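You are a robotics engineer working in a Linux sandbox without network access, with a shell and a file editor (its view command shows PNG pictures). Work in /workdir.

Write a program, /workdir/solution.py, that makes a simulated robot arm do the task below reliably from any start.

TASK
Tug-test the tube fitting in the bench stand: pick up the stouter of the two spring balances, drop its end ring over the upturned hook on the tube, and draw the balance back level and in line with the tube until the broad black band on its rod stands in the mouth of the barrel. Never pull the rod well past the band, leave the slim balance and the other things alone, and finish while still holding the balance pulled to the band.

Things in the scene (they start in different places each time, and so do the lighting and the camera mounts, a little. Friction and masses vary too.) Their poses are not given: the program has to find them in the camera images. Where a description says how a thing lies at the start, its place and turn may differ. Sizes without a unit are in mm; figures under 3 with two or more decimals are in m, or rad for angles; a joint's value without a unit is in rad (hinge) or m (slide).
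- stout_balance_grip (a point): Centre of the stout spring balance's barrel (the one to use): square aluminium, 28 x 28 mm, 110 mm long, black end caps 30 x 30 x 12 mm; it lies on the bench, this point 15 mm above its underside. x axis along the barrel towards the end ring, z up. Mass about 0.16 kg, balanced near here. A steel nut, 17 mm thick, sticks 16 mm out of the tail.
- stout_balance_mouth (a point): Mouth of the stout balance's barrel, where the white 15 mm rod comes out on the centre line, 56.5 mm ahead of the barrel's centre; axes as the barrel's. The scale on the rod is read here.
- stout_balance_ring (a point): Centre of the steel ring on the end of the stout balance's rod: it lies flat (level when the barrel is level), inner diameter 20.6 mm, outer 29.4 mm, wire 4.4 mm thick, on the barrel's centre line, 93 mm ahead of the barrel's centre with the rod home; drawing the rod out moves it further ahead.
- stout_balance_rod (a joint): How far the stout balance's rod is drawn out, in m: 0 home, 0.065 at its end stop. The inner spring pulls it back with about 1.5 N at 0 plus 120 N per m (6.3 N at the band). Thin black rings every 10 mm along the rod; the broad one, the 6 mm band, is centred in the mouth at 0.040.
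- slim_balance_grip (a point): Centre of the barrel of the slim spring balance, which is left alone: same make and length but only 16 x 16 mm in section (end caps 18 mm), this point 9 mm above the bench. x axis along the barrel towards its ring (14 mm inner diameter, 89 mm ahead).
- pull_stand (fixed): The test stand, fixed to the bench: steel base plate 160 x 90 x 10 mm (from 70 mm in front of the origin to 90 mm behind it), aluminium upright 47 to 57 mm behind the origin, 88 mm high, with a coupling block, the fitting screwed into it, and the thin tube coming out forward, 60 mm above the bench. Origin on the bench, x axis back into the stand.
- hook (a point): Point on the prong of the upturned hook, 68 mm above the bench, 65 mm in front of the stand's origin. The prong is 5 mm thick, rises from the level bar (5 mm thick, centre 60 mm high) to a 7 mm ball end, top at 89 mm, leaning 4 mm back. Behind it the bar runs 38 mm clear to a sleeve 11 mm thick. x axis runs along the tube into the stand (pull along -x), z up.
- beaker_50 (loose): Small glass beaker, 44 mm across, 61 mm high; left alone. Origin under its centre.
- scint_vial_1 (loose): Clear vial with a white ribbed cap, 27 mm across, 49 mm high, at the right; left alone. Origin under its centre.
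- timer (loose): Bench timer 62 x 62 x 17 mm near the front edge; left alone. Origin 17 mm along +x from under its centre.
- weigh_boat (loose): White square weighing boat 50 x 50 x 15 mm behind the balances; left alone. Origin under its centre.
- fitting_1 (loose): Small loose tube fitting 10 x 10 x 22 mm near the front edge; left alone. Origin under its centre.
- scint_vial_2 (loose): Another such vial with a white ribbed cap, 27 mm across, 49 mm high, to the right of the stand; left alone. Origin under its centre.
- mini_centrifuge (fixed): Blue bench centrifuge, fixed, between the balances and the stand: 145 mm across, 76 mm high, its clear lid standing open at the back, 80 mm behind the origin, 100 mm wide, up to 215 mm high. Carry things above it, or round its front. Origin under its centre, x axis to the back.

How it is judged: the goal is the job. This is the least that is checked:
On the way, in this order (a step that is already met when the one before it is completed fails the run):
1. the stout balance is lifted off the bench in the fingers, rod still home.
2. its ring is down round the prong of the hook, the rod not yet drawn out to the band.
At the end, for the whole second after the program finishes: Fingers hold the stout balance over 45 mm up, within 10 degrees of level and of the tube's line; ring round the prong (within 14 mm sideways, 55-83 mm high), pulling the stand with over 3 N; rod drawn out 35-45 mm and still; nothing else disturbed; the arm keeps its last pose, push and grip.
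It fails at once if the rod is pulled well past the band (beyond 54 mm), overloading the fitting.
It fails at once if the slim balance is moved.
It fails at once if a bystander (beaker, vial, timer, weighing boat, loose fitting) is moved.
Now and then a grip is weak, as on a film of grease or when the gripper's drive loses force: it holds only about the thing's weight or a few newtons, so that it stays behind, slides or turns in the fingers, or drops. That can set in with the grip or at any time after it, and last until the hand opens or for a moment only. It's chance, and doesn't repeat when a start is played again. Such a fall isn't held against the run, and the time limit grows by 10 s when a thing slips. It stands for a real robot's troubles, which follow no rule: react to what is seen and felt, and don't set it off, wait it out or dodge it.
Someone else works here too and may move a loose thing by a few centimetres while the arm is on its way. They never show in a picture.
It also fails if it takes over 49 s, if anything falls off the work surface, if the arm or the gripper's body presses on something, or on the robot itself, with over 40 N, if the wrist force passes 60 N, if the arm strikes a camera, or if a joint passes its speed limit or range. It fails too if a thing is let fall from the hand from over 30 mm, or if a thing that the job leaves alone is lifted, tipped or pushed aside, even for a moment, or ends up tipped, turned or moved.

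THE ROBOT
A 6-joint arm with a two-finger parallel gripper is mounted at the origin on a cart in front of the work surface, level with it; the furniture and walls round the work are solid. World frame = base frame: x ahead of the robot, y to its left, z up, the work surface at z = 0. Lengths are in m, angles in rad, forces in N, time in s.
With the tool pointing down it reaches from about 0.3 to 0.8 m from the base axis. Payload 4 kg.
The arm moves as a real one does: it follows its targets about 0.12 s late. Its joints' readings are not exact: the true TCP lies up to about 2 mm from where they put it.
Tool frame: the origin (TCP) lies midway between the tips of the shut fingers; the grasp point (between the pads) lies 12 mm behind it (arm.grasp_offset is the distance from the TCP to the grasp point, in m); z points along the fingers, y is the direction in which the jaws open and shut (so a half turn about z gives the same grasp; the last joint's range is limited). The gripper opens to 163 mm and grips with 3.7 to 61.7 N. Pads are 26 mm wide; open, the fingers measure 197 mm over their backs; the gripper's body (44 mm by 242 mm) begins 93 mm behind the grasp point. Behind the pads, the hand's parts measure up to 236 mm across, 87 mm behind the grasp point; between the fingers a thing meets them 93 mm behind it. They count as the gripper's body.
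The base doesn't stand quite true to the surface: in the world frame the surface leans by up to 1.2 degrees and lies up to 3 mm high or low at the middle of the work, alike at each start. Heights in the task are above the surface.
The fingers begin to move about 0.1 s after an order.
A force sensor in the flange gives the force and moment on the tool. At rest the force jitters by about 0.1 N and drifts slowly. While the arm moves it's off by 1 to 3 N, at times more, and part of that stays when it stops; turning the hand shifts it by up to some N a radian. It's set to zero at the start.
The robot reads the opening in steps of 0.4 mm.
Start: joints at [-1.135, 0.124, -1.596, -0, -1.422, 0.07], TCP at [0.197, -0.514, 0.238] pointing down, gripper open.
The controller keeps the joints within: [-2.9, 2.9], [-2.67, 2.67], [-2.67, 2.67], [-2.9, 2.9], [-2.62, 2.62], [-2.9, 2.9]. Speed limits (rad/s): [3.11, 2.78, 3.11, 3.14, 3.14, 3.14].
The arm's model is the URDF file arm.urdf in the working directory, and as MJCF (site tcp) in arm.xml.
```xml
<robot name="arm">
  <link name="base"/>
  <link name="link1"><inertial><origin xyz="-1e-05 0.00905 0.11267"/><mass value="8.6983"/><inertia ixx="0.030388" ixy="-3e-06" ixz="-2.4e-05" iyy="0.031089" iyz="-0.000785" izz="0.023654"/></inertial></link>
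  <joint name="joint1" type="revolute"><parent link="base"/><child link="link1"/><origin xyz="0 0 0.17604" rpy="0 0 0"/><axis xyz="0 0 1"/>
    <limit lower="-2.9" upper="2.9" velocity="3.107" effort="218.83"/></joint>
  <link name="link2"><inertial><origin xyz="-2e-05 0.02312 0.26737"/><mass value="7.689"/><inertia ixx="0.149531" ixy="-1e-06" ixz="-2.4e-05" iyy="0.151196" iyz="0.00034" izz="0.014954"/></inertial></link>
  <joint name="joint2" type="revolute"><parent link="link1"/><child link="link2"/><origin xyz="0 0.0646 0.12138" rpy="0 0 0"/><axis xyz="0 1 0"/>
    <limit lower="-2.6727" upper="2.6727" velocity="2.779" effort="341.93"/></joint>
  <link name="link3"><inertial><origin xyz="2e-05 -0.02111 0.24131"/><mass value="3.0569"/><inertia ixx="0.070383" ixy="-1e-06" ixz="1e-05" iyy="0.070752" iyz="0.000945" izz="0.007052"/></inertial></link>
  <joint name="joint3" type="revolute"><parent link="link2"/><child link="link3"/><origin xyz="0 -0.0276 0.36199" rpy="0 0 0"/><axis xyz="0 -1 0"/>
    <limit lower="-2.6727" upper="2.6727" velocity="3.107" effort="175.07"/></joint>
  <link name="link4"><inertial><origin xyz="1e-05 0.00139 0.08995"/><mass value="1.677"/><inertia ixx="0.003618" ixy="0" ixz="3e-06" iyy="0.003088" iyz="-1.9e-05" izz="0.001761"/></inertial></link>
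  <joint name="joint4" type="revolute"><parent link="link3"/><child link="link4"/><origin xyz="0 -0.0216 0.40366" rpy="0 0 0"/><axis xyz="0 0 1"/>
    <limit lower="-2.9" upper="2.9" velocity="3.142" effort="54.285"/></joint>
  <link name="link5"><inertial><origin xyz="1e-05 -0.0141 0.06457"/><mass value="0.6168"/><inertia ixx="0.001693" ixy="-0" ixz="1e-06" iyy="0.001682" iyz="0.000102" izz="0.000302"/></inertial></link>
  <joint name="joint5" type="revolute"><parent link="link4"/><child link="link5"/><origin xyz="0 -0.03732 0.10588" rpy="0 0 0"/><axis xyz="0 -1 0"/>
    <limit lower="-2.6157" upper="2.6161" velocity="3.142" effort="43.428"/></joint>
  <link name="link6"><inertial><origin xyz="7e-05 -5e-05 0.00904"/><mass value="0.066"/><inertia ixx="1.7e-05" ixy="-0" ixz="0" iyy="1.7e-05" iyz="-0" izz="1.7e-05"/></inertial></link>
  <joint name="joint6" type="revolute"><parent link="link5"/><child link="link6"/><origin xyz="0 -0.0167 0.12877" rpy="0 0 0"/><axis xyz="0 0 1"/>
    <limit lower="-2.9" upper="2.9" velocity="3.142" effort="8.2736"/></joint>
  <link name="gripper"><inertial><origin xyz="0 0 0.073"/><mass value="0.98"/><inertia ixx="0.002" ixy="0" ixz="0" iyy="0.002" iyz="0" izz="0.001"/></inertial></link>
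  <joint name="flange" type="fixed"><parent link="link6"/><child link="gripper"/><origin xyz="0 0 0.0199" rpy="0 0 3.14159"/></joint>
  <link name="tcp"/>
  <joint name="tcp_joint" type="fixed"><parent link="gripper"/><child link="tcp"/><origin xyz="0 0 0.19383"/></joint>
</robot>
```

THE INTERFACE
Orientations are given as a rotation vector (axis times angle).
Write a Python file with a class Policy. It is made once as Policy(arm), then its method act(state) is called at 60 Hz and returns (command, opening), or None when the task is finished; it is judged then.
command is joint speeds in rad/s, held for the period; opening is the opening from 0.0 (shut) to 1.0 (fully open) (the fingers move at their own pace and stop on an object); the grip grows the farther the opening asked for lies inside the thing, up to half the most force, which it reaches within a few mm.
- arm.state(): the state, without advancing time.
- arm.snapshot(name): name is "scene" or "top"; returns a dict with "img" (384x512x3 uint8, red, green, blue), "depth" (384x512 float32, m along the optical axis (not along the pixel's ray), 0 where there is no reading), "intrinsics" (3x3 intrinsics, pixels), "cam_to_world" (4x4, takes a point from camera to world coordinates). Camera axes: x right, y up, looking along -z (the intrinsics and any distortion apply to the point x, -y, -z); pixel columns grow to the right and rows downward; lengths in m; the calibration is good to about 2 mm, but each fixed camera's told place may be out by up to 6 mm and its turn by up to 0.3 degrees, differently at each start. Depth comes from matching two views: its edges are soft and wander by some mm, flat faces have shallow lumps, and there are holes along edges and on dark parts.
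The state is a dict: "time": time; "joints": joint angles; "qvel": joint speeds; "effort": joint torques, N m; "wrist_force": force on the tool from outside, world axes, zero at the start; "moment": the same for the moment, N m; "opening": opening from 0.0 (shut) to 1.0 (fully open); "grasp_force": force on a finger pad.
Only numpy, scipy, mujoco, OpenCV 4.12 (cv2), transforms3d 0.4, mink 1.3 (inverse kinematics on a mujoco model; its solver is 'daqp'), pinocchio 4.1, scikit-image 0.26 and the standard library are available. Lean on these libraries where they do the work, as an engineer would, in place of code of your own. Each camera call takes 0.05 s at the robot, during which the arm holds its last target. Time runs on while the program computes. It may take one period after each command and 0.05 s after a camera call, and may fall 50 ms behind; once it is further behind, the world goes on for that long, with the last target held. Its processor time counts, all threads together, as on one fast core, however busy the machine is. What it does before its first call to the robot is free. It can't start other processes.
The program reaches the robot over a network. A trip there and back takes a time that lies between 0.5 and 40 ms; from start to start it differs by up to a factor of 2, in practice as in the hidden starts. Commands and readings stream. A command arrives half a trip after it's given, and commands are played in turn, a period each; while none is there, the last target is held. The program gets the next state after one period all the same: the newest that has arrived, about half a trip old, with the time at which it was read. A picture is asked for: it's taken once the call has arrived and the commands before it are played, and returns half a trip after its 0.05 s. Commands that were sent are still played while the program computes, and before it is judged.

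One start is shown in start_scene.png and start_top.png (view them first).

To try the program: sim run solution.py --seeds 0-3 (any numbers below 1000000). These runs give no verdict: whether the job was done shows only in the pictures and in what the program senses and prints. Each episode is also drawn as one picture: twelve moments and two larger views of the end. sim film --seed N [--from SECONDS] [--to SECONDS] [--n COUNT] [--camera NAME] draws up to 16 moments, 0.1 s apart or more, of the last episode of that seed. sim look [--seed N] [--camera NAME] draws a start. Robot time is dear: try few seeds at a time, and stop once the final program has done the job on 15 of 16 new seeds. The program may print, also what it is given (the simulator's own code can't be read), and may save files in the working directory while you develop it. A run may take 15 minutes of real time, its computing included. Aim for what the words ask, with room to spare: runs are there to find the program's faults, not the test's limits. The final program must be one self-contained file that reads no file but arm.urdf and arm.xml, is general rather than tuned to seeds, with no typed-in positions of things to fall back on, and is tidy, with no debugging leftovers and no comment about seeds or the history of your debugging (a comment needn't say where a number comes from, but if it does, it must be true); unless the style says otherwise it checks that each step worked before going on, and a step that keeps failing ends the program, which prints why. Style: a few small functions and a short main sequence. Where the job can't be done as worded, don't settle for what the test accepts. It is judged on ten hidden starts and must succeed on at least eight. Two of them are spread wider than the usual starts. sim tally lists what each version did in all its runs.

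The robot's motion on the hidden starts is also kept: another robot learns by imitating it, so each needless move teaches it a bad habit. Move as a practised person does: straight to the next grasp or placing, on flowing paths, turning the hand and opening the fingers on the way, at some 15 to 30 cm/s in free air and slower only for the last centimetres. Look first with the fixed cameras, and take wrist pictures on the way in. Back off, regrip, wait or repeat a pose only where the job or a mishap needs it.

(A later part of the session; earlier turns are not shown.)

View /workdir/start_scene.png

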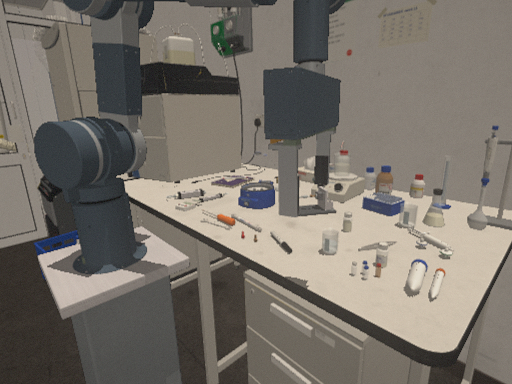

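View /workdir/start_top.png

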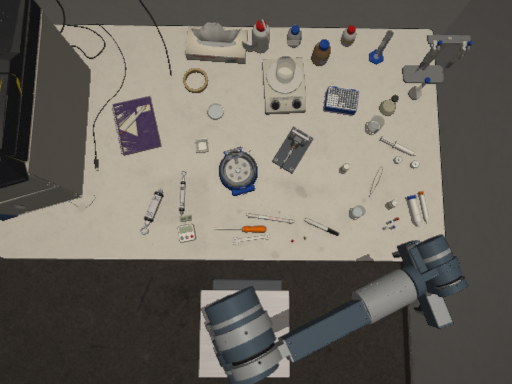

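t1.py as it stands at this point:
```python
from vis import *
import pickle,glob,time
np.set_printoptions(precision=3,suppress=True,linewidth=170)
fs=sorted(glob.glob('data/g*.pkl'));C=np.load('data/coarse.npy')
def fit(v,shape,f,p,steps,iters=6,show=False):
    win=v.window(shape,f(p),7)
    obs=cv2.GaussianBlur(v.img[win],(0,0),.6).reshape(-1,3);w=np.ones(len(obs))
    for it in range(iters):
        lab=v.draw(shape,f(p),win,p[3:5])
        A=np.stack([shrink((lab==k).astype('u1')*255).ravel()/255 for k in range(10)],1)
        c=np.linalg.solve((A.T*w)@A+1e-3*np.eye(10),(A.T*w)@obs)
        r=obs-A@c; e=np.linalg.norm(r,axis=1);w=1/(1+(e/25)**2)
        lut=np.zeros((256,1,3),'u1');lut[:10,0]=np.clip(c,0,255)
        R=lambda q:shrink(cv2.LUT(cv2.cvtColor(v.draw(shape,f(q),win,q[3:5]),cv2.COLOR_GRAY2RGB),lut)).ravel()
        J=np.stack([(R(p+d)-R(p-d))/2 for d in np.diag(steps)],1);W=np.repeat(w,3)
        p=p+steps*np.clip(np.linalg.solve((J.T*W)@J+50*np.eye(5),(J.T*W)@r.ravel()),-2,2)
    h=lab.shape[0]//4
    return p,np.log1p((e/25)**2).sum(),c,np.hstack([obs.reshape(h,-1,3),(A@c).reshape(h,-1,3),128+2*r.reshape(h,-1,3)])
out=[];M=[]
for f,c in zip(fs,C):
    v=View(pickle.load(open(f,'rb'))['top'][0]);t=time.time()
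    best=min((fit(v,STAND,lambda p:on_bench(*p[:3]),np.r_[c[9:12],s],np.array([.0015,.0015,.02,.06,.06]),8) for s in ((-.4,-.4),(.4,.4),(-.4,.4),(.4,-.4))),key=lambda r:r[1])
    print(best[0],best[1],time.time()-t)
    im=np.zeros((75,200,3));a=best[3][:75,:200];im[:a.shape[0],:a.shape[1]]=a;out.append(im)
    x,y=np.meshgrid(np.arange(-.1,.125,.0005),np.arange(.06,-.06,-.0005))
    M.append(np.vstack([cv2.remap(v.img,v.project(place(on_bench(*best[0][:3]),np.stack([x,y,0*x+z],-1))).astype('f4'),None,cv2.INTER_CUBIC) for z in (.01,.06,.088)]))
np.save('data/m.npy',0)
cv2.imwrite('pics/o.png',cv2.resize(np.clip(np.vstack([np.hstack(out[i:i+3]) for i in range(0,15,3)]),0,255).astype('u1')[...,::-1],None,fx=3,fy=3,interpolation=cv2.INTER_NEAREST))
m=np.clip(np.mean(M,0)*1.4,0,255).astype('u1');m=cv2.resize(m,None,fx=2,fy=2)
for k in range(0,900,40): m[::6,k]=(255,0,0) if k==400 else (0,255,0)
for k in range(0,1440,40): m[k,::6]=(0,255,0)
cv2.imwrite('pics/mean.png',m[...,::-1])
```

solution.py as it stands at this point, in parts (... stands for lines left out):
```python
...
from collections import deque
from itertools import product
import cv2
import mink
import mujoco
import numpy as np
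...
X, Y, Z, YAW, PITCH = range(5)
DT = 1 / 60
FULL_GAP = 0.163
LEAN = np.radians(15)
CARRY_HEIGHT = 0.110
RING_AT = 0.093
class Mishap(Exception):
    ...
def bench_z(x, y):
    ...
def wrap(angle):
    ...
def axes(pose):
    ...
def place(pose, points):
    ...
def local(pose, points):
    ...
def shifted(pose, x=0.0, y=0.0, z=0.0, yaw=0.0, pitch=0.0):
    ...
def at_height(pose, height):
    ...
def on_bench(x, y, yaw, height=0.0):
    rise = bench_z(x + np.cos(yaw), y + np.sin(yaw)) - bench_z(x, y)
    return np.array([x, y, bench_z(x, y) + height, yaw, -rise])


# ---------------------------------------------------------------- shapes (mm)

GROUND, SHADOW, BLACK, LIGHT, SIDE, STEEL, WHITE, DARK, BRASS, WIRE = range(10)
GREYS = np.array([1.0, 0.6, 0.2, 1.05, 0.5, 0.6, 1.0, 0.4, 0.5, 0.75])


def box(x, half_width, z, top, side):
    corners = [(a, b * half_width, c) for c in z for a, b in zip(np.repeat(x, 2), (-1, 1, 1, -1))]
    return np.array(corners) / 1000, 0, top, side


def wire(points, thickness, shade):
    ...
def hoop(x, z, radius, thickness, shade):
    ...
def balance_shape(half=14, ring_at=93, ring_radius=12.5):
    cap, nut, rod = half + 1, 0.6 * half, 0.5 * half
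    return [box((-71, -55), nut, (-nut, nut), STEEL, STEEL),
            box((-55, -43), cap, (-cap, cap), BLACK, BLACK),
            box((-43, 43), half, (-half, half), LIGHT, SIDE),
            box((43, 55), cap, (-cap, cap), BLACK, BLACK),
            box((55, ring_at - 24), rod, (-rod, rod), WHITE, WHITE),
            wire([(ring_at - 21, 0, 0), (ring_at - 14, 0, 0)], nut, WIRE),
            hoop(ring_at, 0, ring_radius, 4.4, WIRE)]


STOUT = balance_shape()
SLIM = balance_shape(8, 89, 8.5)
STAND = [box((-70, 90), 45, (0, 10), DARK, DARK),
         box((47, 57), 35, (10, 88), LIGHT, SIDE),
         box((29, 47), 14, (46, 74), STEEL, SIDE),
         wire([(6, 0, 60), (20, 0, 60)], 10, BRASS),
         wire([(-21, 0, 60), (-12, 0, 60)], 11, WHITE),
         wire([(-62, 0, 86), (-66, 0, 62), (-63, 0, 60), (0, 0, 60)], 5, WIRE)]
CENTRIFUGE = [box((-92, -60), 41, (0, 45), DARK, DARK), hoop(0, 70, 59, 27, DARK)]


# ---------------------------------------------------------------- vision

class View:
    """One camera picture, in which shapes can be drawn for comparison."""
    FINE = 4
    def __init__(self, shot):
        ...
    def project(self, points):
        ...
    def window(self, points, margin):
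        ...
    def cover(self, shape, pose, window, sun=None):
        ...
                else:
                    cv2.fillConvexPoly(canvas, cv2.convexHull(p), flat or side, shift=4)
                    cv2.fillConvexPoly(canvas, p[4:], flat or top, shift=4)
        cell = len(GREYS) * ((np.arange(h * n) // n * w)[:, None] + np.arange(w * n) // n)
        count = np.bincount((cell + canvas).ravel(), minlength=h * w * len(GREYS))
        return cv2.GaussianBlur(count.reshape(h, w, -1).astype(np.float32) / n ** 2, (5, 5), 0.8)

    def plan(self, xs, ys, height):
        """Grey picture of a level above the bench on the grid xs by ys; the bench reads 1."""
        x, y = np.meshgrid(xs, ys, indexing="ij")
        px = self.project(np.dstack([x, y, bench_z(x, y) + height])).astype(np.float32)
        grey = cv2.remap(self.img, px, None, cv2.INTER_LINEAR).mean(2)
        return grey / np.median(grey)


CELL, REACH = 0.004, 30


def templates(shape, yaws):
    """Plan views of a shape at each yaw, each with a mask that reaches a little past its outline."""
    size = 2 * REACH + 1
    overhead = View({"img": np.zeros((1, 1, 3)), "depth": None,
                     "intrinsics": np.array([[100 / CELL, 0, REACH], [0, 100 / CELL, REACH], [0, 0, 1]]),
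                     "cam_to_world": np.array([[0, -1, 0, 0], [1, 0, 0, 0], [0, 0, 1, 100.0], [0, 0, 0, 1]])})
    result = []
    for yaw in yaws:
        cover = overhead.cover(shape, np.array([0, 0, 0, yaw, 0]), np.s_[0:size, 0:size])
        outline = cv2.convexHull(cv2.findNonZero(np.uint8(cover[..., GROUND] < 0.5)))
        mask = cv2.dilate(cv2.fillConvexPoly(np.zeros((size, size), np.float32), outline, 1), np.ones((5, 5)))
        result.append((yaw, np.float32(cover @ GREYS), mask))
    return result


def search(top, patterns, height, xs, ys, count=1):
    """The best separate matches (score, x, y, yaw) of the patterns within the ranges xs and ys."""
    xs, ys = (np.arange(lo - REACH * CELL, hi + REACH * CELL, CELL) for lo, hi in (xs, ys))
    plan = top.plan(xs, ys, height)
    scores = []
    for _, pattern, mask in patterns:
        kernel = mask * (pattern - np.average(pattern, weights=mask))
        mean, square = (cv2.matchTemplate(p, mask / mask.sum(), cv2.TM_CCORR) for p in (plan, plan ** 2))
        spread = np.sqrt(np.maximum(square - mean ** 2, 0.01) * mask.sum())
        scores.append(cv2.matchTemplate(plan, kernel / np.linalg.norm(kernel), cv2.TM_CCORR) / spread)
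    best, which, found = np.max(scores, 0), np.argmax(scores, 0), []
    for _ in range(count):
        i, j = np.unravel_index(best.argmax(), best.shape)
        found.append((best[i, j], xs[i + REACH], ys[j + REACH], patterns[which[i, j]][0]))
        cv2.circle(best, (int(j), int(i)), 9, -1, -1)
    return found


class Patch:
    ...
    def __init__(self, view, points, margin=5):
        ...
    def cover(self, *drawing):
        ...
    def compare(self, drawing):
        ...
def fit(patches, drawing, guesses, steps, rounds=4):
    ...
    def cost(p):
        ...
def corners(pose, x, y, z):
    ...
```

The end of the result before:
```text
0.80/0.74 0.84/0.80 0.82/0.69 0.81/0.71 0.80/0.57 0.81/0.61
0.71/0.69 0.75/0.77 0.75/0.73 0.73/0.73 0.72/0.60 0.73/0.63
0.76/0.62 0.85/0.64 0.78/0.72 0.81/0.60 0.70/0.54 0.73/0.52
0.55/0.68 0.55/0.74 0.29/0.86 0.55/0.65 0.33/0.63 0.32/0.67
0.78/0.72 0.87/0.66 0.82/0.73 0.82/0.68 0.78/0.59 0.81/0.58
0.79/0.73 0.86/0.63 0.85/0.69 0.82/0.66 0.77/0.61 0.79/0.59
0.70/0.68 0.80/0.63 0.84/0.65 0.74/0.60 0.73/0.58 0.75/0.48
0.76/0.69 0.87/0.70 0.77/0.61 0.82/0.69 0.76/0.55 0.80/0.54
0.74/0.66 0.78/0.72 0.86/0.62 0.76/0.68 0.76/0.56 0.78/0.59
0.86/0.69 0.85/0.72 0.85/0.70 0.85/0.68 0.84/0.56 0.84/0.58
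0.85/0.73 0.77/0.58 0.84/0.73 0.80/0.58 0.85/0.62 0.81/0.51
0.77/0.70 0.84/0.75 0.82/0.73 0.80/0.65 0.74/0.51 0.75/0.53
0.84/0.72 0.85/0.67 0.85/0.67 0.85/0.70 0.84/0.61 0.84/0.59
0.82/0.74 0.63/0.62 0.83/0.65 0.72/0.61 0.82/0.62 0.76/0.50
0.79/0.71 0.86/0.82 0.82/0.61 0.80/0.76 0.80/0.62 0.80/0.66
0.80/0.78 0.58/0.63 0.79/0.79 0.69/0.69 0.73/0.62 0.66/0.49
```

```bash
cd /workdir; sed -i 's/(.494,.352)/(.50,.40)/' t3.py; OMP_NUM_THREADS=1 python3 t3.py | sed -n 4p
```

```text
0.56/0.68 0.69/0.74 0.86/0.62 0.60/0.65 0.63/0.51 0.67/0.57
```

```bash
cd /workdir; python3 - <<'E'
s=open('solution.py').read()
s=s.replace("GREYS = np.array([1.0, 0.6, 0.2, 1.05, 0.5, 0.6, 1.0, 0.4, 0.5, 0.75])",
"GREYS = np.array([1.0, 0.6, 0.2, 1.05, 0.5, 0.6, 1.0, 0.4, 0.5, 0.75])\nRELIEF = np.array([0.0, 0.0, 1.0, 1.0, 1.0, 0.7, 0.4, 0.15, 0.7, 0.1])")
s=s.replace("CENTRIFUGE = [box((-92, -60), 41, (0, 45), DARK, DARK), hoop(0, 70, 59, 27, DARK)]",
"CENTRIFUGE = [box((-92, -60), 41, (0, 45), BLACK, BLACK), hoop(0, 70, 23, 46, LIGHT), hoop(0, 70, 59, 27, BLACK)]")
a=s.index("    def plan(");b=s.index("CELL, REACH")
s=s[:a]+'''    def plan(self, xs, ys, height):
        """Maps on the grid xs by ys at a level above the bench: grey (bench = 1) and relief (80 mm = 1)."""
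        x, y = np.meshgrid(xs, ys, indexing="ij")
        points = np.dstack([x, y, bench_z(x, y) + height])
        px = self.project(points).astype(np.float32)
        grey = cv2.remap(self.img, px, None, cv2.INTER_LINEAR).mean(2)
        depth = cv2.remap(self.depth, px, None, cv2.INTER_NEAREST)
        relief = np.where(depth > 0, height + (self.eye - points) @ self.R[:, 2] - depth, 0)
        return grey / np.median(grey), np.float32(relief / 0.08)


'''+s[b:]
s=s.replace("result.append((yaw, np.float32(cover @ GREYS), mask))","result.append((yaw, np.float32([cover @ GREYS, cover @ RELIEF]), mask))")
a=s.index("def search(");b=s.index("    best, which, found")
s=s[:a]+'''def correlate(image, pattern, mask):
    """Normalised correlation under a mask, with a floor on the contrast so that bare bench scores low."""
    kernel = mask * (pattern - np.average(pattern, weights=mask))
    mean, square = (cv2.matchTemplate(a, mask / mask.sum(), cv2.TM_CCORR) for a in (image, image ** 2))
    spread = np.sqrt(np.maximum(square - mean ** 2, 0.01) * mask.sum())
    return cv2.matchTemplate(image, kernel / np.linalg.norm(kernel), cv2.TM_CCORR) / spread


def search(top, patterns, height, xs, ys, count=1):
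    """The best separate matches (score, x, y, yaw) of the patterns within the ranges xs and ys."""
    xs, ys = (np.arange(lo - REACH * CELL, hi + REACH * CELL, CELL) for lo, hi in (xs, ys))
    grey, relief = top.plan(xs, ys, height)
    scores = [0.6 * correlate(grey, p[0], mask) + 0.4 * correlate(relief, p[1], mask) for _, p, mask in patterns]
'''+s[b:]
s+='''

STOUT_PATTERNS = templates(STOUT, np.radians(np.arange(0, 360, 7.5)))
STAND_PATTERNS = templates(STAND, np.radians(np.arange(-90, 91, 10)))
CENTRIFUGE_PATTERNS = templates(CENTRIFUGE, np.radians(np.arange(-60, 61, 15)))
SUNS = list(product((-0.6, -0.2, 0.2, 0.6), repeat=2))


def find_fixed(top, patterns, height, name):
    score, *spot = search(top, patterns, height, (0.35, 0.85), (-0.55, 0.35))[0]
    if score < 0.5:
        raise Mishap(f"the {name} is not to be seen")
    return on_bench(*spot)


def find_stand(top):
    rough = find_fixed(top, STAND_PATTERNS, 0.015, "stand")
    patch = Patch(top, corners(rough, (-0.07, 0.09), 0.045, (0, 0.03)))
    p, _ = fit([patch], lambda p: (STAND, on_bench(*p)), [rough[[X, Y, YAW]]], (0.0015, 0.0015, 0.02), 7)
    return on_bench(*p)


def find_balance(top, xs, ys):
    """Pose of the stout balance lying within the ranges xs and ys, or None."""
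    for score, x, y, yaw in search(top, STOUT_PATTERNS, 0.022, xs, ys, 3):
        rough = on_bench(x, y, yaw)
        patch = Patch(top, corners(rough, (-0.11, 0.11), 0.02, (0, 0.03)))
        patch.valid = 1 - patch.cover([box((-115, 115), 24, (0, 30), DARK, DARK)], rough)[:, GROUND]

        def lying(shape, height, yaw):
            return fit([patch], lambda p: (shape, on_bench(*p[:3], height), p[3:]),
                       [(x, y, yaw, *sun) for sun in SUNS], (0.002, 0.002, 0.04, 0.1, 0.1), 3)

        p, cost = min(lying(STOUT, 0.015, yaw), lying(STOUT, 0.015, yaw + np.pi), key=lambda r: r[1])
        bare = patch.compare((STOUT, shifted(rough, x=1.0)))[3]
        if score > 0.45 and cost < 0.5 * bare and cost < lying(SLIM, 0.009, p[2])[1]:
            return on_bench(*p[:3], 0.015)
    return None


# ---------------------------------------------------------------- motion

class Hand:
    """Streams the grasp point along smoothed straight lines. Hand axes: y across the jaws, z up the fingers."""
    BLEND = np.hanning(30)[1:-1] / np.hanning(30).sum()
    TOOL = np.diag([1.0, -1.0, -1.0])

    def __init__(self, arm):
        self.model = mujoco.MjModel.from_xml_path("arm.xml")
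        self.tip = arm.grasp_offset
        self.state = arm.state()
        self.config, self.trial = (mink.Configuration(self.model, self.state["joints"]) for _ in range(2))
        self.task = mink.FrameTask("tcp", "site", position_cost=1.0, orientation_cost=0.3)
        self.limits = [mink.ConfigurationLimit(self.model, min_distance_from_limits=0.02),
                       mink.VelocityLimit(self.model, {f"joint{i}": 2.5 for i in range(1, 7)})]
        self.gap = FULL_GAP
        self.trail = deque([self.pose_at(self.config.q, 0.0)] * len(self.BLEND), len(self.BLEND))

    def pose_at(self, joints, near_yaw):
        self.trial.update(joints)
        tcp = self.trial.get_transform_frame_to_world("tcp", "site")
        R = tcp.rotation().as_matrix() @ self.TOOL
        yaw = near_yaw + wrap(np.arctan2(R[1, 0], R[0, 0]) - near_yaw)
        return np.r_[tcp.translation() + self.tip * R[:, 2], yaw, -np.arcsin(R[2, 0])]

    @property
    def goal(self):
        return self.trail[-1]

    def solve(self, config, pose, dt, limits):
        self.task.set_target(mink.SE3.from_rotation_and_translation(
            mink.SO3.from_matrix(axes(pose) @ self.TOOL), place(pose, (0, 0, -self.tip))))
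        speeds = mink.solve_ik(config, [self.task], dt, "daqp", damping=1e-6, limits=limits)
        config.integrate_inplace(speeds, dt)
        return speeds

    def unwound(self, pose):
        """The pose with its yaw counted the way the last joint can get there, and that joint's angle."""
        bearing = np.arctan2(pose[Y], pose[X])
        self.trial.update(np.array([bearing, 0.3, -1.8, 0, -1.0, wrap(bearing - pose[YAW])]))
        for _ in range(6):
            self.solve(self.trial, pose, 1.0, [])
        wrist = wrap(self.trial.q[5])
        return np.r_[pose[:3], bearing - wrist + wrap(pose[YAW] - bearing + wrist), pose[PITCH]], wrist

    def step(self, lead):
        self.trail.append(lead)
        self.state = yield self.solve(self.config, self.BLEND @ self.trail, DT, self.limits), self.gap / FULL_GAP

    def move(self, goal, speed):
        """Lead the hand to goal; it arrives a moment later, so that moves in a row blend."""
        start = self.goal
        change = np.abs(goal - start)
        ticks = int(max(np.linalg.norm(change[:3]) / speed, change[YAW] / 1.6, change[PITCH] / 0.8) / DT) + 1
        for i in range(1, ticks + 1):
            yield from self.step(start + (goal - start) * i / ticks)

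    def hold(self, seconds=0.6):
        for _ in range(round(seconds / DT)):
            yield from self.step(self.goal)
'''
open('solution.py','w').write(s)
E
cat > exp1.py <<'E'
import pickle,time
class Policy:
    def __init__(s,arm):
        s.arm=arm;s.hand=Hand(arm);s.g=s.run();s.started=False;s.log=[];s.shots=[];s.info={}
    def snap(s,tag):
        for n in ('top','scene'): s.shots.append((tag,n,s.arm.snapshot(n),s.arm.state(),s.hand.goal))
        return View(s.shots[-2][2])
    def act(s,st):
        s.log.append((st,s.hand.config.q.copy()))
        try:
            if s.started: return s.g.send(st)
            s.started=True;return next(s.g)
        except StopIteration:
            pickle.dump((s.log,s.shots,s.info),open(f'/workdir/data/e{time.time_ns()}.pkl','wb'))
    def run(s):
        h=s.hand;top=s.snap('start');print(h.goal,h.unwound(h.goal))
        st=find_stand(top);ce=find_fixed(top,CENTRIFUGE_PATTERNS,.07,'c');b=find_balance(top,(.25,.8),(ce[Y],.6));print(st,ce,b,s.arm.state()['time'])
        s.info=dict(stand=st,b=b,ce=ce)
        g,w=h.unwound(shifted(b,z=.004,pitch=-LEAN));print(w)
        h.gap=.058;a=h.goal;up=at_height(g,.13)
        for k in range(1,6):
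            yield from h.move(a+(up-a)*k/5,.3)
            if k>2:s.snap(f'way{k}')
        yield from h.move(at_height(g,.06),.2);yield from h.hold(.3);s.snap('low')
        yield from h.move(g,.1);yield from h.hold(.45);h.gap=.012;yield from h.hold(.6);print(h.state)
        yield from h.move(at_height(g,.115),.2)
        hov,w=h.unwound(shifted(st,x=-.062-.093-.015,z=.114,pitch=-LEAN))
        yield from h.move(np.r_[ce[0]-.14,ce[1],.115,(g[3]+hov[3])/2,hov[4]],.28)
        yield from h.move(hov,.28);yield from h.hold(.7);s.snap('hover')
        yield from h.move(shifted(hov,pitch=.09),.28);yield from h.hold(.7);s.snap('hover10')
        hov,w=h.unwound(shifted(st,x=-.062-.093,z=.114,pitch=-LEAN))
        yield from h.move(hov,.28);yield from h.hold(.7);s.snap('over')
        yield from h.move(at_height(hov,.075),.05);yield from h.hold(.7);s.snap('down')
        end,w=h.unwound(shifted(st,x=-.065-.1408+.008,z=.075,pitch=-LEAN))
        yield from h.move(end,.03);yield from h.hold(1);s.snap('end')
E
cat solution.py exp1.py > dev.py; sim run dev.py --seeds 0-1
```

```text
seed 0: ran (16.8 s, 0.33 s of it while the program computed)
  peaks (forces smoothed over 0.04 s; joint_speed as a share of its limit): {'wrist_N': 6.73, 'joint_speed': 0.33}
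  printed:
    [ 1.96726378e-01 -5.13524919e-01  2.49685676e-01 -1.20499583e+00
      5.70715422e-04] (array([ 1.96726378e-01, -5.13524919e-01,  2.49685676e-01, -1.20499583e+00,
            5.70715422e-04]), np.float64(0.07030306828949096))
    [ 0.65504056 -0.25185215  0.00428703 -0.6470555  -0.01315584] [ 0.582       0.03        0.003536    0.26179939 -0.0179043 ] [ 0.43137329  0.40585316  0.01657643  0.4258108  -0.01721879] 0.4333
    0.6051442651919752
    {'time': 6.225, 'joints': array([ 0.88754723,  0.27591892, -1.96236904, -0.2010622 , -0.6618295 ,
            0.60527563]), 'qvel': array([-0.00077062, -0.00029961, -0.00038627,  0.00114707,  0.00174034,
           -0.00105136]), 'effort': array([  4.61218521, -37.92808379,  13.29358647,  -2.79983453,
             1.67629513,   0.26137257]), 'wrist_force': array([-10.13694218,  -6.74824072,  -1.09864756]), 'moment': array([-0.30967071,  0.5734353 ,  0.08000851]), 'grasp_force': 30.743345618247986, 'opening': 0.17026696056820964}
seed 1: ran (15.87 s, 0.41 s of it while the program computed)
  peaks (forces smoothed over 0.04 s; joint_speed as a share of its limit): {'wrist_N': 6.63, 'joint_speed': 0.31}
  printed:
    [ 1.96726384e-01 -5.13523886e-01  2.49683392e-01 -1.20499880e+00
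      5.74589076e-04] (array([ 1.96726384e-01, -5.13523886e-01,  2.49683392e-01, -1.20499880e+00,
            5.74589076e-04]), np.float64(0.07030663408353588))
    [ 0.66120244 -0.20548548  0.00449067 -0.17479517 -0.01737791] [ 0.57        0.038       0.003336    0.26179939 -0.0179043 ] [ 0.43836362  0.25225804  0.01639506  6.19068066 -0.0177383 ] 0.4417
    1.0496405865451663
    {'time': 5.7167, 'joints': array([ 0.72730894,  0.09772733, -2.18293763, -0.32103129, -0.69289887,
            1.0498101 ]), 'qvel': array([-1.65889405e-04, -8.24319423e-05, -4.96583124e-04, -9.93639382e-04,
           -2.38480981e-04,  2.46353453e-05]), 'effort': array([ -2.68231447, -31.8983349 ,  12.11100223,  -2.98017586,
             1.60750826,   0.23092192]), 'wrist_force': array([0.8702805 , 6.42241856, 1.82762001]), 'moment': array([0.02712763, 0.21735505, 0.10859216]), 'grasp_force': 30.68930983543396, 'opening': 0.17026696056820964}
seed 0 drawn, picture: /workdir/pics/film_18_0.png
seed 1 drawn, picture: /workdir/pics/film_18_1.png
2 run
```

View /workdir/pics/film_18_0.png

```bash
cd /workdir; python3 -c "import matplotlib; print(matplotlib.__version__)"; cat > plot.py <<'E'
import numpy as np,cv2
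def plot(t,series,path,W=1500,H=260):
    rows=[]
    for name,Yv in series:
        Yv=np.asarray(Yv).reshape(len(t),-1);im=np.full((H,W,3),255,'u1');lo,hi=Yv.min(),Yv.max();hi+=1e-6
        st=10**np.floor(np.log10((hi-lo)/2.5)); st*=2 if (hi-lo)/st>14 else 1
        for g in np.arange(np.ceil(lo/st)*st,hi,st):
            y=int(H-8-(g-lo)/(hi-lo)*(H-16));cv2.line(im,(0,y),(W,y),(220,)*3);cv2.putText(im,f'{g:.3g}',(0,y),0,.4,(0,0,0))
        for g in range(int(t[0])+1,int(t[-1])+1):
            x=int((g-t[0])/(t[-1]-t[0])*W);cv2.line(im,(x,0),(x,H),(220,)*3);cv2.putText(im,str(g),(x,H-2),0,.4,(0,0,0))
        for k in range(Yv.shape[1]):
            cv2.polylines(im,[np.c_[(t-t[0])/(t[-1]-t[0])*W,H-8-(Yv[:,k]-lo)/(hi-lo)*(H-16)].astype('i4')],False,[(0,0,255),(0,150,0),(255,0,0),(0,0,0),(255,0,255),(0,180,180)][k])
        cv2.putText(im,name,(60,15),0,.5,(0,0,0));rows.append(im)
    cv2.imwrite(path,np.vstack(rows))
E
cat > t4.py <<'E'
from solution import *
from plot import plot
import pickle,glob
rows=[];ser=[]
for n,f in enumerate(sorted(glob.glob('data/e*.pkl'))):
    log,shots,info=pickle.load(open(f,'rb'));st=info['stand']
    t=np.array([l[0]['time'] for l in log]);G=lambda k:np.array([l[0][k] for l in log])
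    plot(t,[('F',G('wrist_force')@axes(st)),('M',G('moment')@axes(st)),('grip',np.c_[G('grasp_force'),G('opening')*30]),('dq',np.clip(G('joints')-np.array([l[1] for l in log]),-.005,.005))],f'pics/p{n}.png',H=200)
    for cam in ('top','scene'):
        r=[]
        for tag,c,s,_,_ in shots:
            if c!=cam or tag in('start','way3','way4','hover10'):continue
            v=View(s);p=v.project(info['b'][:3] if tag[:3] in('way','low') else place(st,(-.12,0,.08))).astype(int)
            r.append(cv2.resize(s['img'][p[1]-40:p[1]+40,p[0]-40:p[0]+40,::-1],None,fx=4,fy=4,interpolation=cv2.INTER_CUBIC))
        rows.append(np.hstack(r))
cv2.imwrite('pics/o.png',np.vstack(rows));cv2.imwrite('pics/p.png',np.vstack([cv2.imread(f'pics/p{n}.png') for n in (0,1)]))
E
python3 t4.py
```

View /workdir/pics/o.png

View /workdir/pics/p.png

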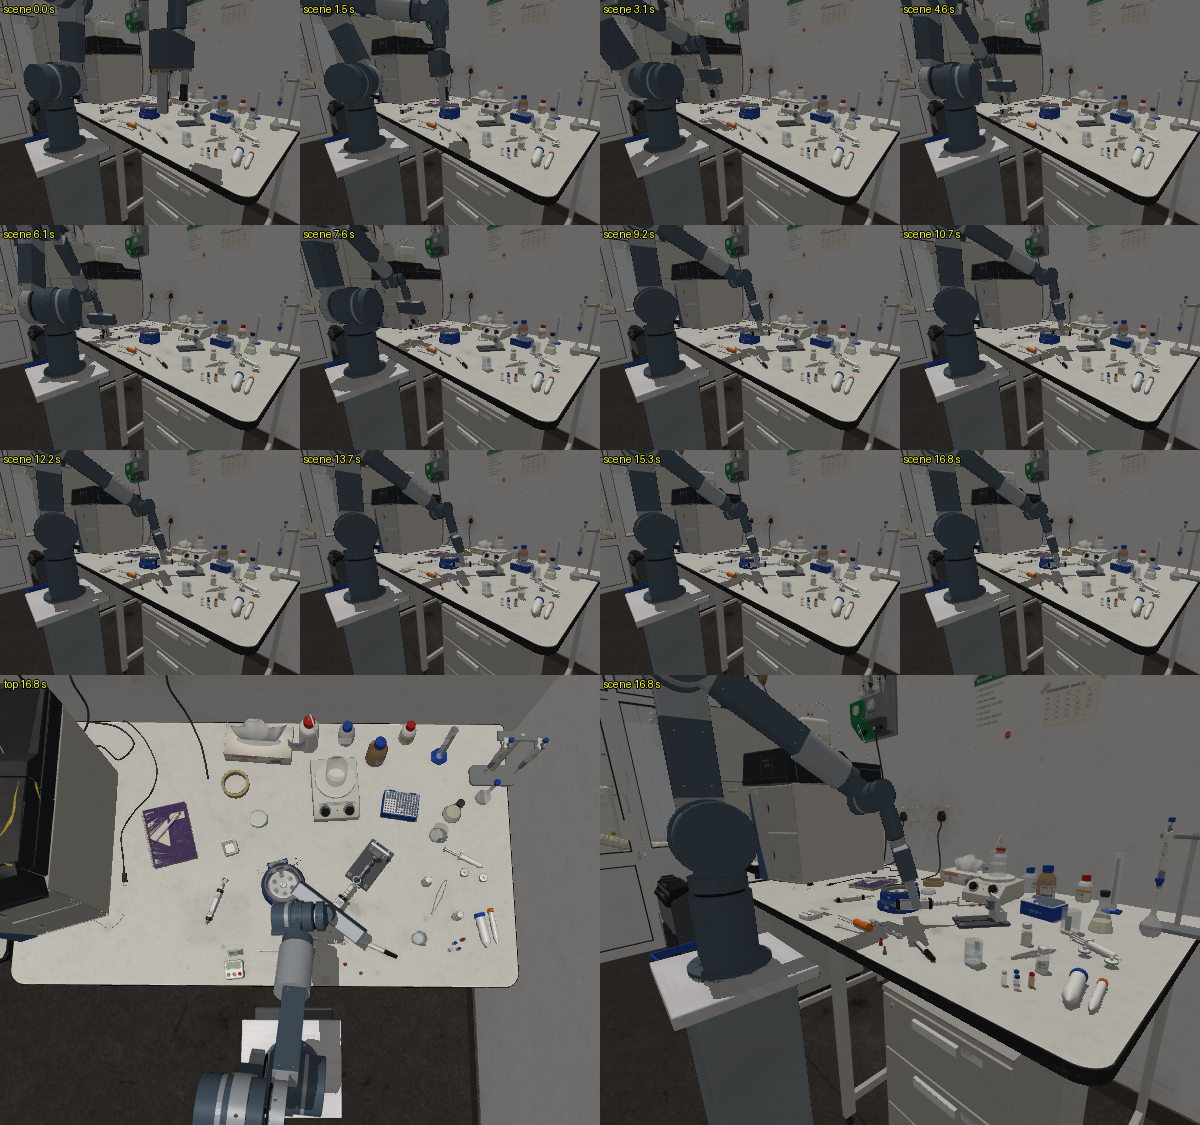

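```text
Traceback (most recent call last):
  File "<string>", line 1, in <module>
    import matplotlib; print(matplotlib.__version__)
    ^^^^^^^^^^^^^^^^^
ModuleNotFoundError: No module named 'matplotlib'
```

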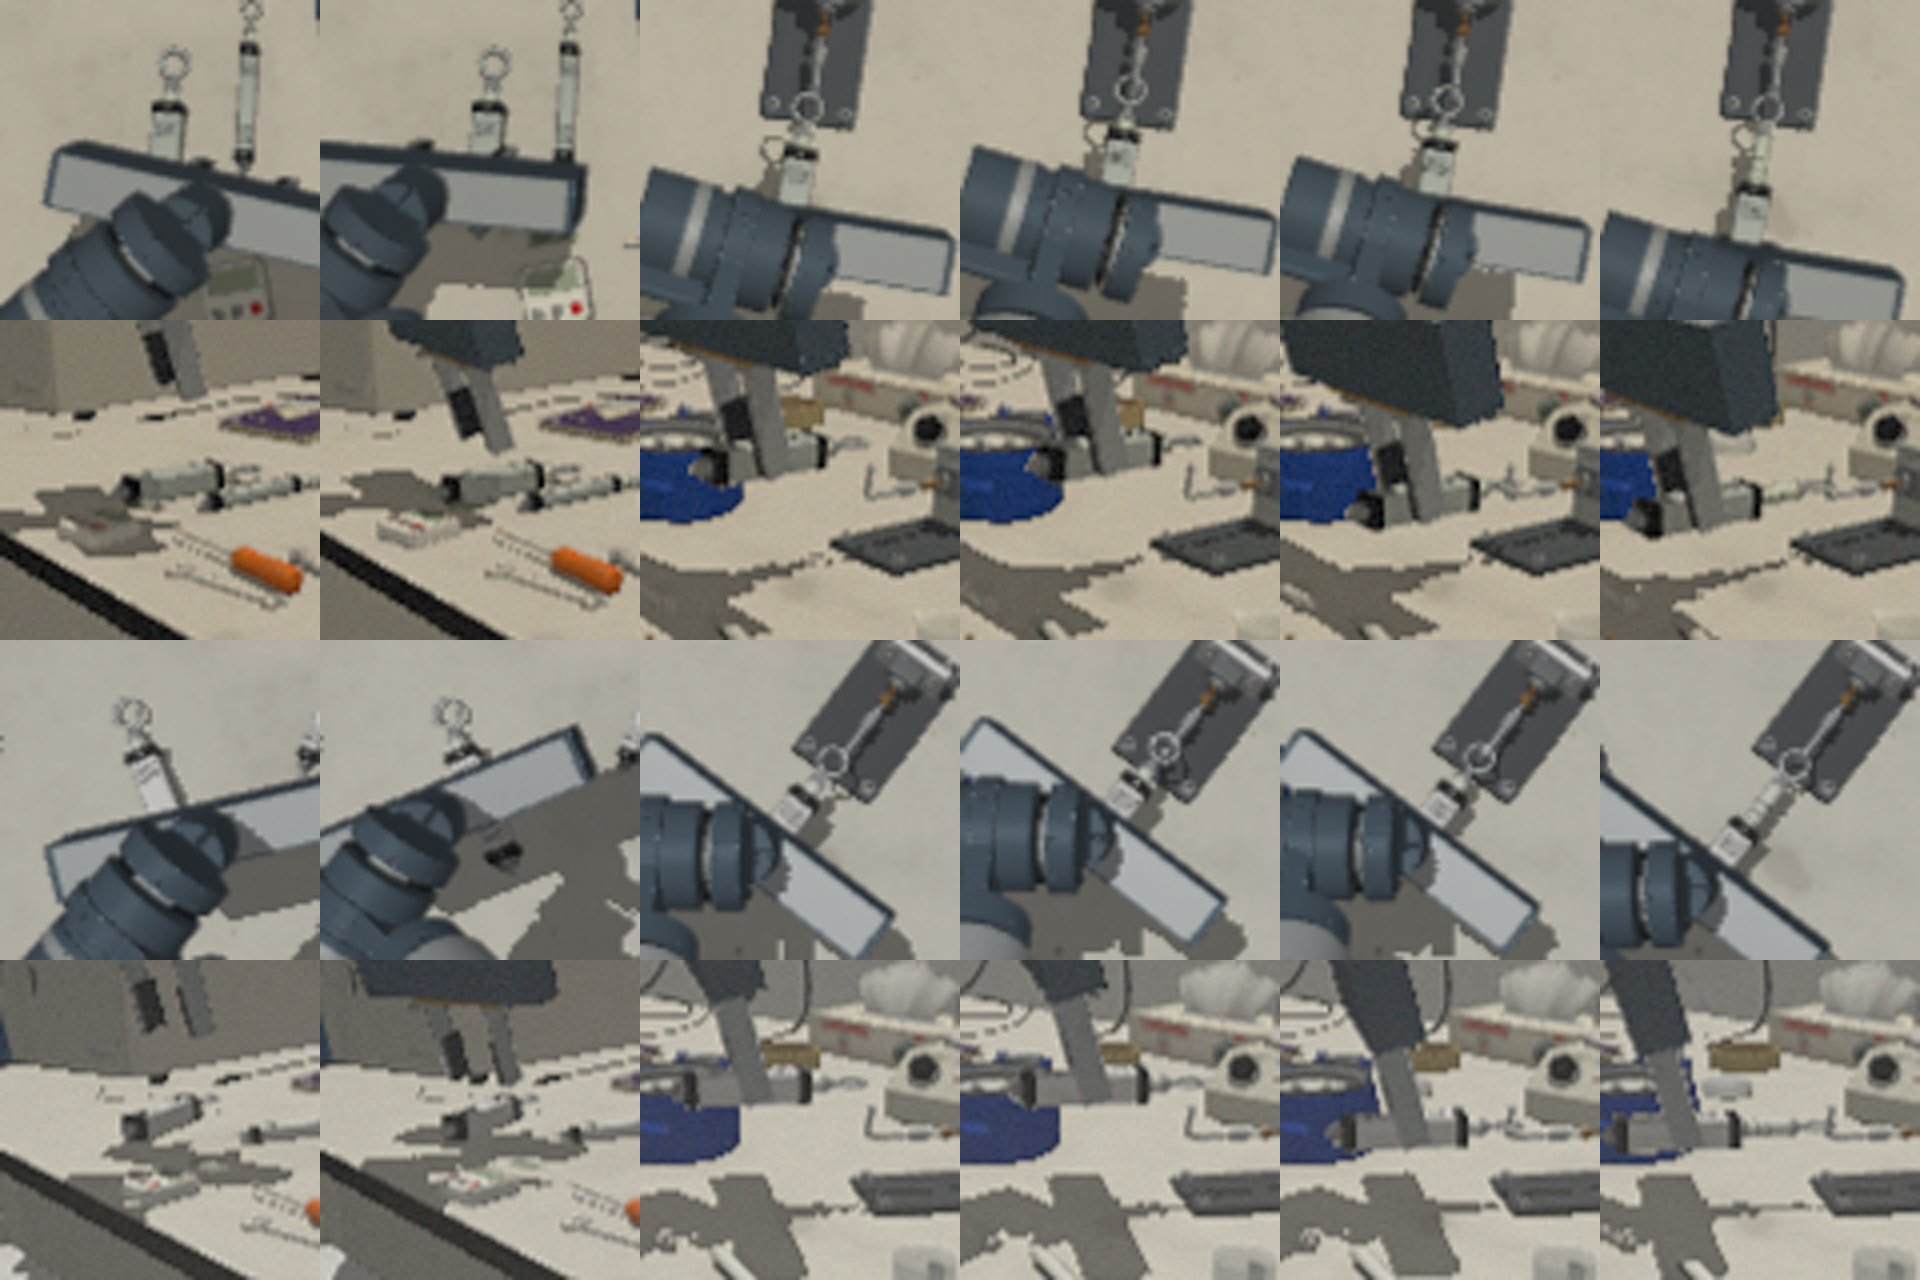

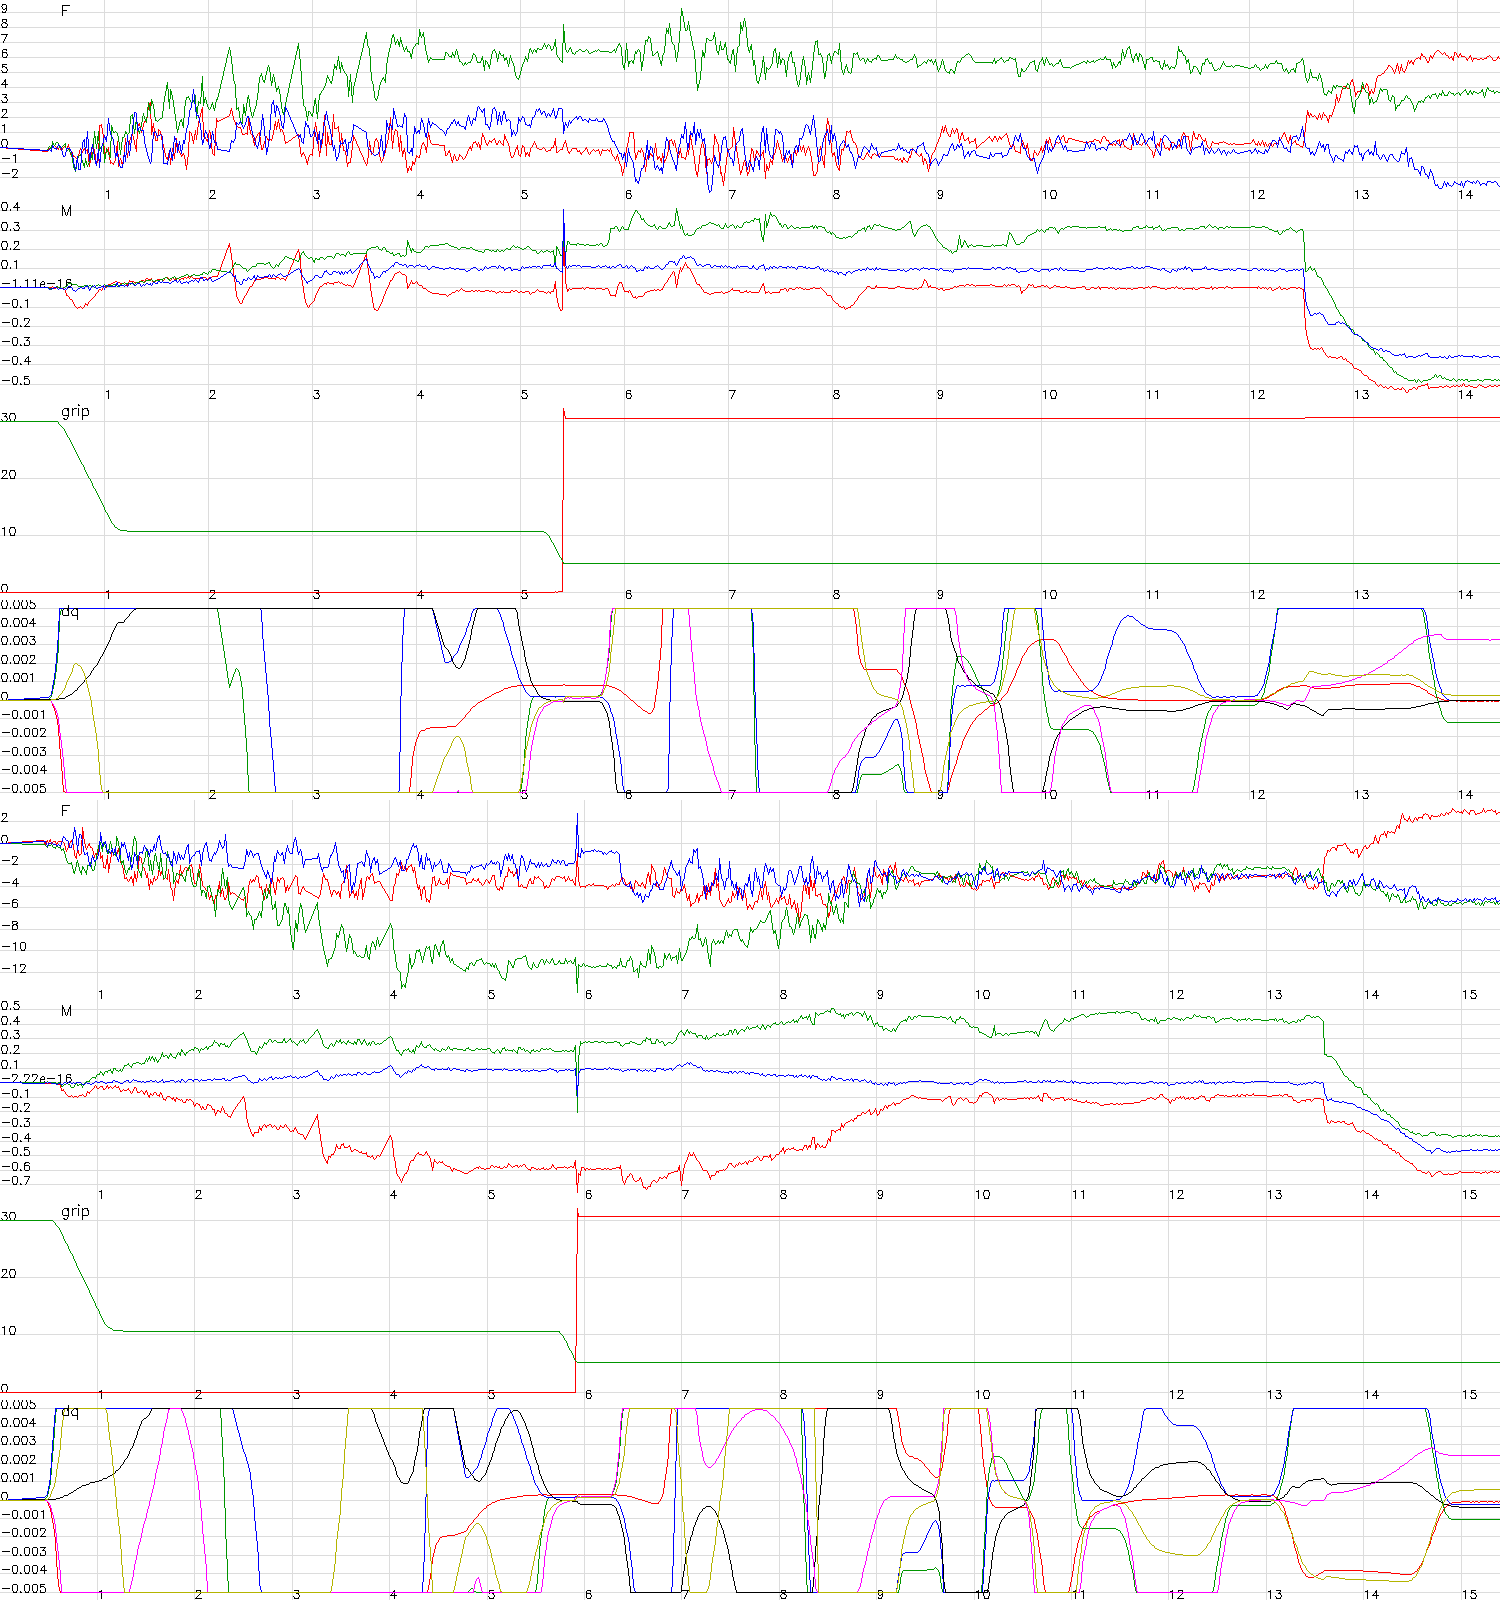

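```bash
cd /workdir; cat > t5.py <<'E'
from solution import *
import pickle,glob
np.set_printoptions(precision=2,suppress=True,linewidth=170)
fs=sorted(glob.glob('data/g*.pkl'))
out=[]
for cam in ('top','scene'):
  Hs=[]
  for f in fs:
    v=View(pickle.load(open(f,'rb'))[cam][0]);K=v.K;vv,u=np.mgrid[:384,:512];D=v.depth
    P=(np.stack([(u-K[0,2])/K[0,0]*D,-(vv-K[1,2])/K[1,1]*D,-D],-1)@v.R.T+v.eye)[D>0]
    i=((1.0-P[:,0])/.005).astype(int);j=((.9-P[:,1])/.005).astype(int);m=(i>=0)&(i<180)&(j>=0)&(j<320)
    H=np.zeros((180,320));np.maximum.at(H,(i[m],j[m]),P[m,2]);Hs.append(H)
  H=np.percentile(Hs,75,axis=0)
  im=cv2.resize(cv2.applyColorMap(np.clip(H/.5*255,0,255).astype('u1'),cv2.COLORMAP_TURBO),None,fx=4,fy=4,interpolation=cv2.INTER_NEAREST)
  im[::80,::3]=255;im[::3,::80]=255;out.append(im)
cv2.imwrite('pics/o.png',np.vstack(out))
class A:
    grasp_offset=.0115
    def state(s):return {'joints':np.array([-1.135, 0.124, -1.596, -0, -1.422, 0.07])}
h=Hand(A())
for p in [(.45,-.15,.07,-.2,-15),(.38,-.1,.07,-.3,-15),(.34,-.08,.07,-.2,-15),(.42,-.13,.04,-.3,-34),(.38,-.13,.04,-.3,-34),(.36,.03,.11,0,-15),(.65,.42,.02,3.5,-15),(.35,.15,.02,.4,-15),(.6,.4,.02,2,-15)]:
    p=np.array(p);p[4]=np.radians(p[4]);q,w=h.unwound(p);print(p,h.trial.q,h.pose_at(h.trial.q,p[3])-p)
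E
python3 t5.py
```

View /workdir/pics/o.png

```text
[ 0.45 -0.15  0.07 -0.2  -0.26] [-0.25 -0.13 -2.25  0.02 -0.76 -0.06] [-0. -0. -0.  0. -0.]
[ 0.38 -0.1   0.07 -0.3  -0.26] [-0.12 -0.41 -2.48 -0.06 -0.82  0.22] [-0. -0. -0.  0. -0.]
[ 0.34 -0.08  0.07 -0.2  -0.26] [-0.09 -0.6  -2.59 -0.04 -0.89  0.12] [-0. -0. -0.  0. -0.]
[ 0.42 -0.13  0.04 -0.3  -0.59] [-0.16 -0.43 -2.69 -0.27 -0.31  0.38] [-0. -0.  0.  0.  0.]
[ 0.38 -0.13  0.04 -0.3  -0.59] [-0.18 -0.64 -2.8  -0.17 -0.4   0.26] [-0. -0.  0.  0.  0.]
[ 0.36  0.03  0.11  0.   -0.26] [ 0.25 -0.62 -2.52 -0.08 -0.98  0.28] [-0. -0. -0.  0. -0.]
[ 0.65  0.42  0.02  3.5  -0.26] [ 0.6   1.31 -0.35  0.06 -1.73 -2.9 ] [-0. -0. -0.  0.  0.]
[ 0.35  0.15  0.02  0.4  -0.26] [ 0.54 -0.34 -2.54 -0.06 -0.68  0.18] [-0. -0.  0.  0. -0.]
[ 0.6   0.4   0.02  2.   -0.26] [ 0.52  0.77 -1.22  0.29 -1.15 -1.6 ] [-0. -0. -0.  0. -0.]
```

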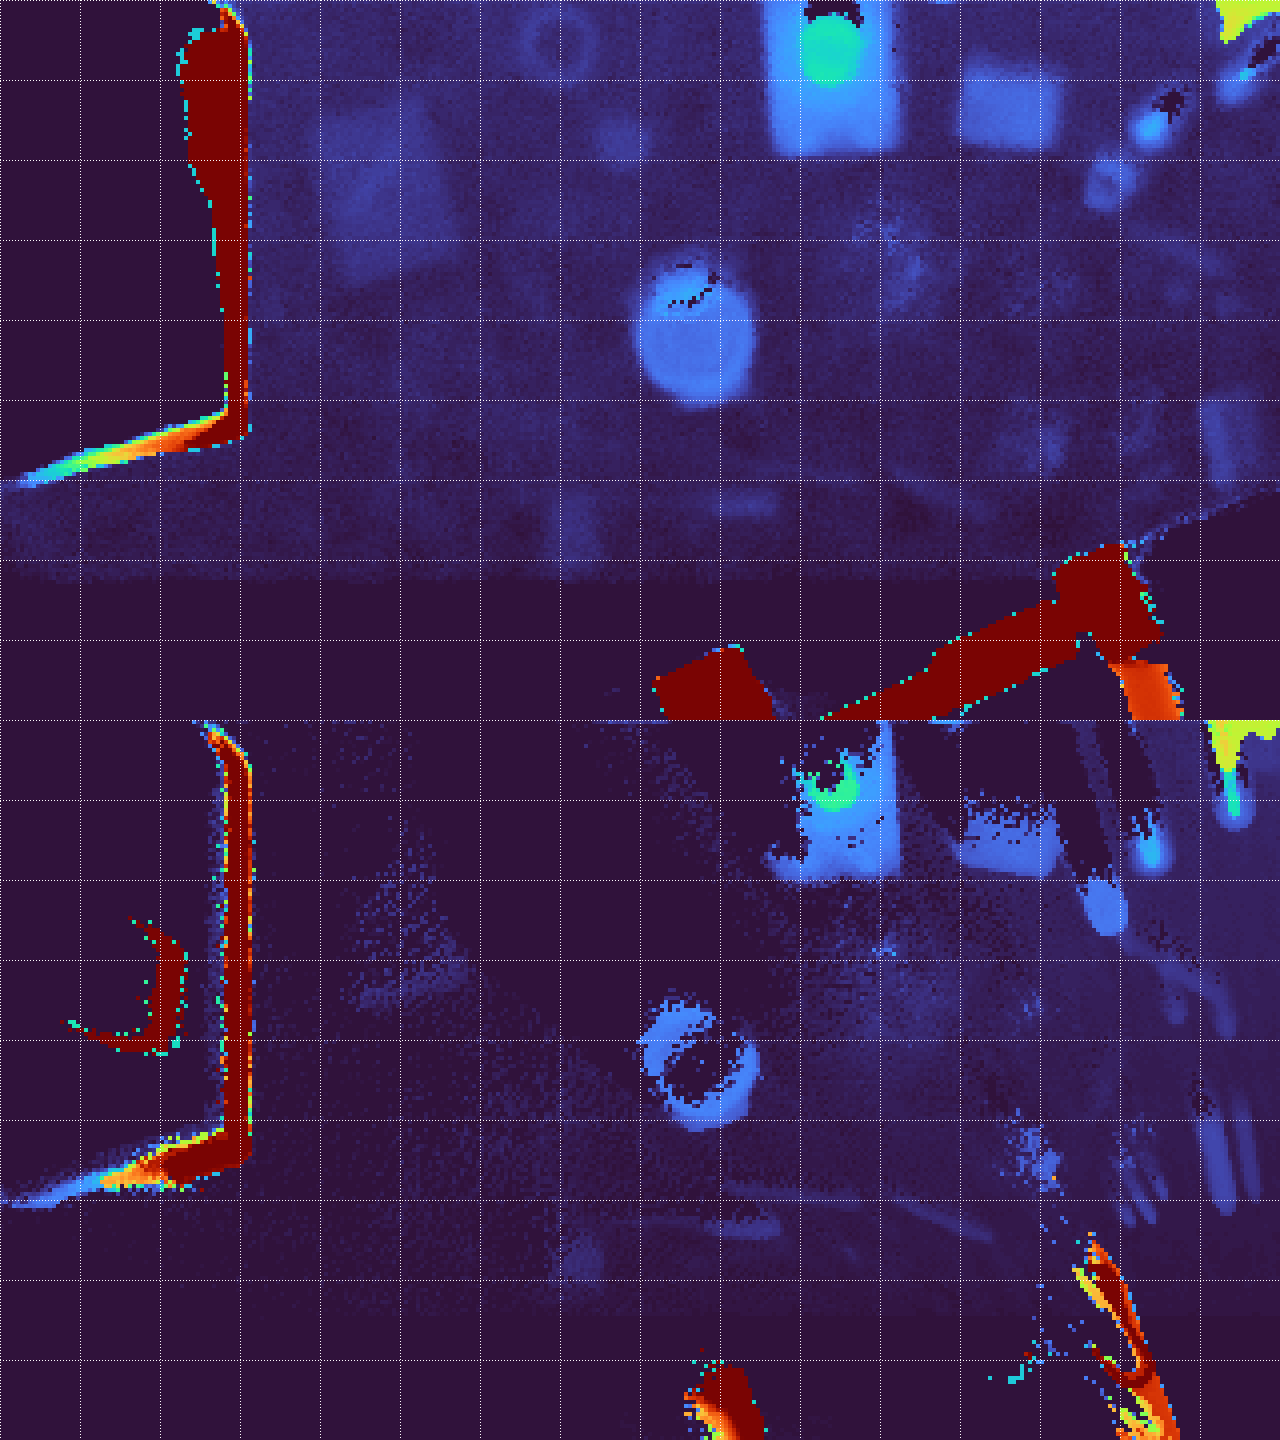

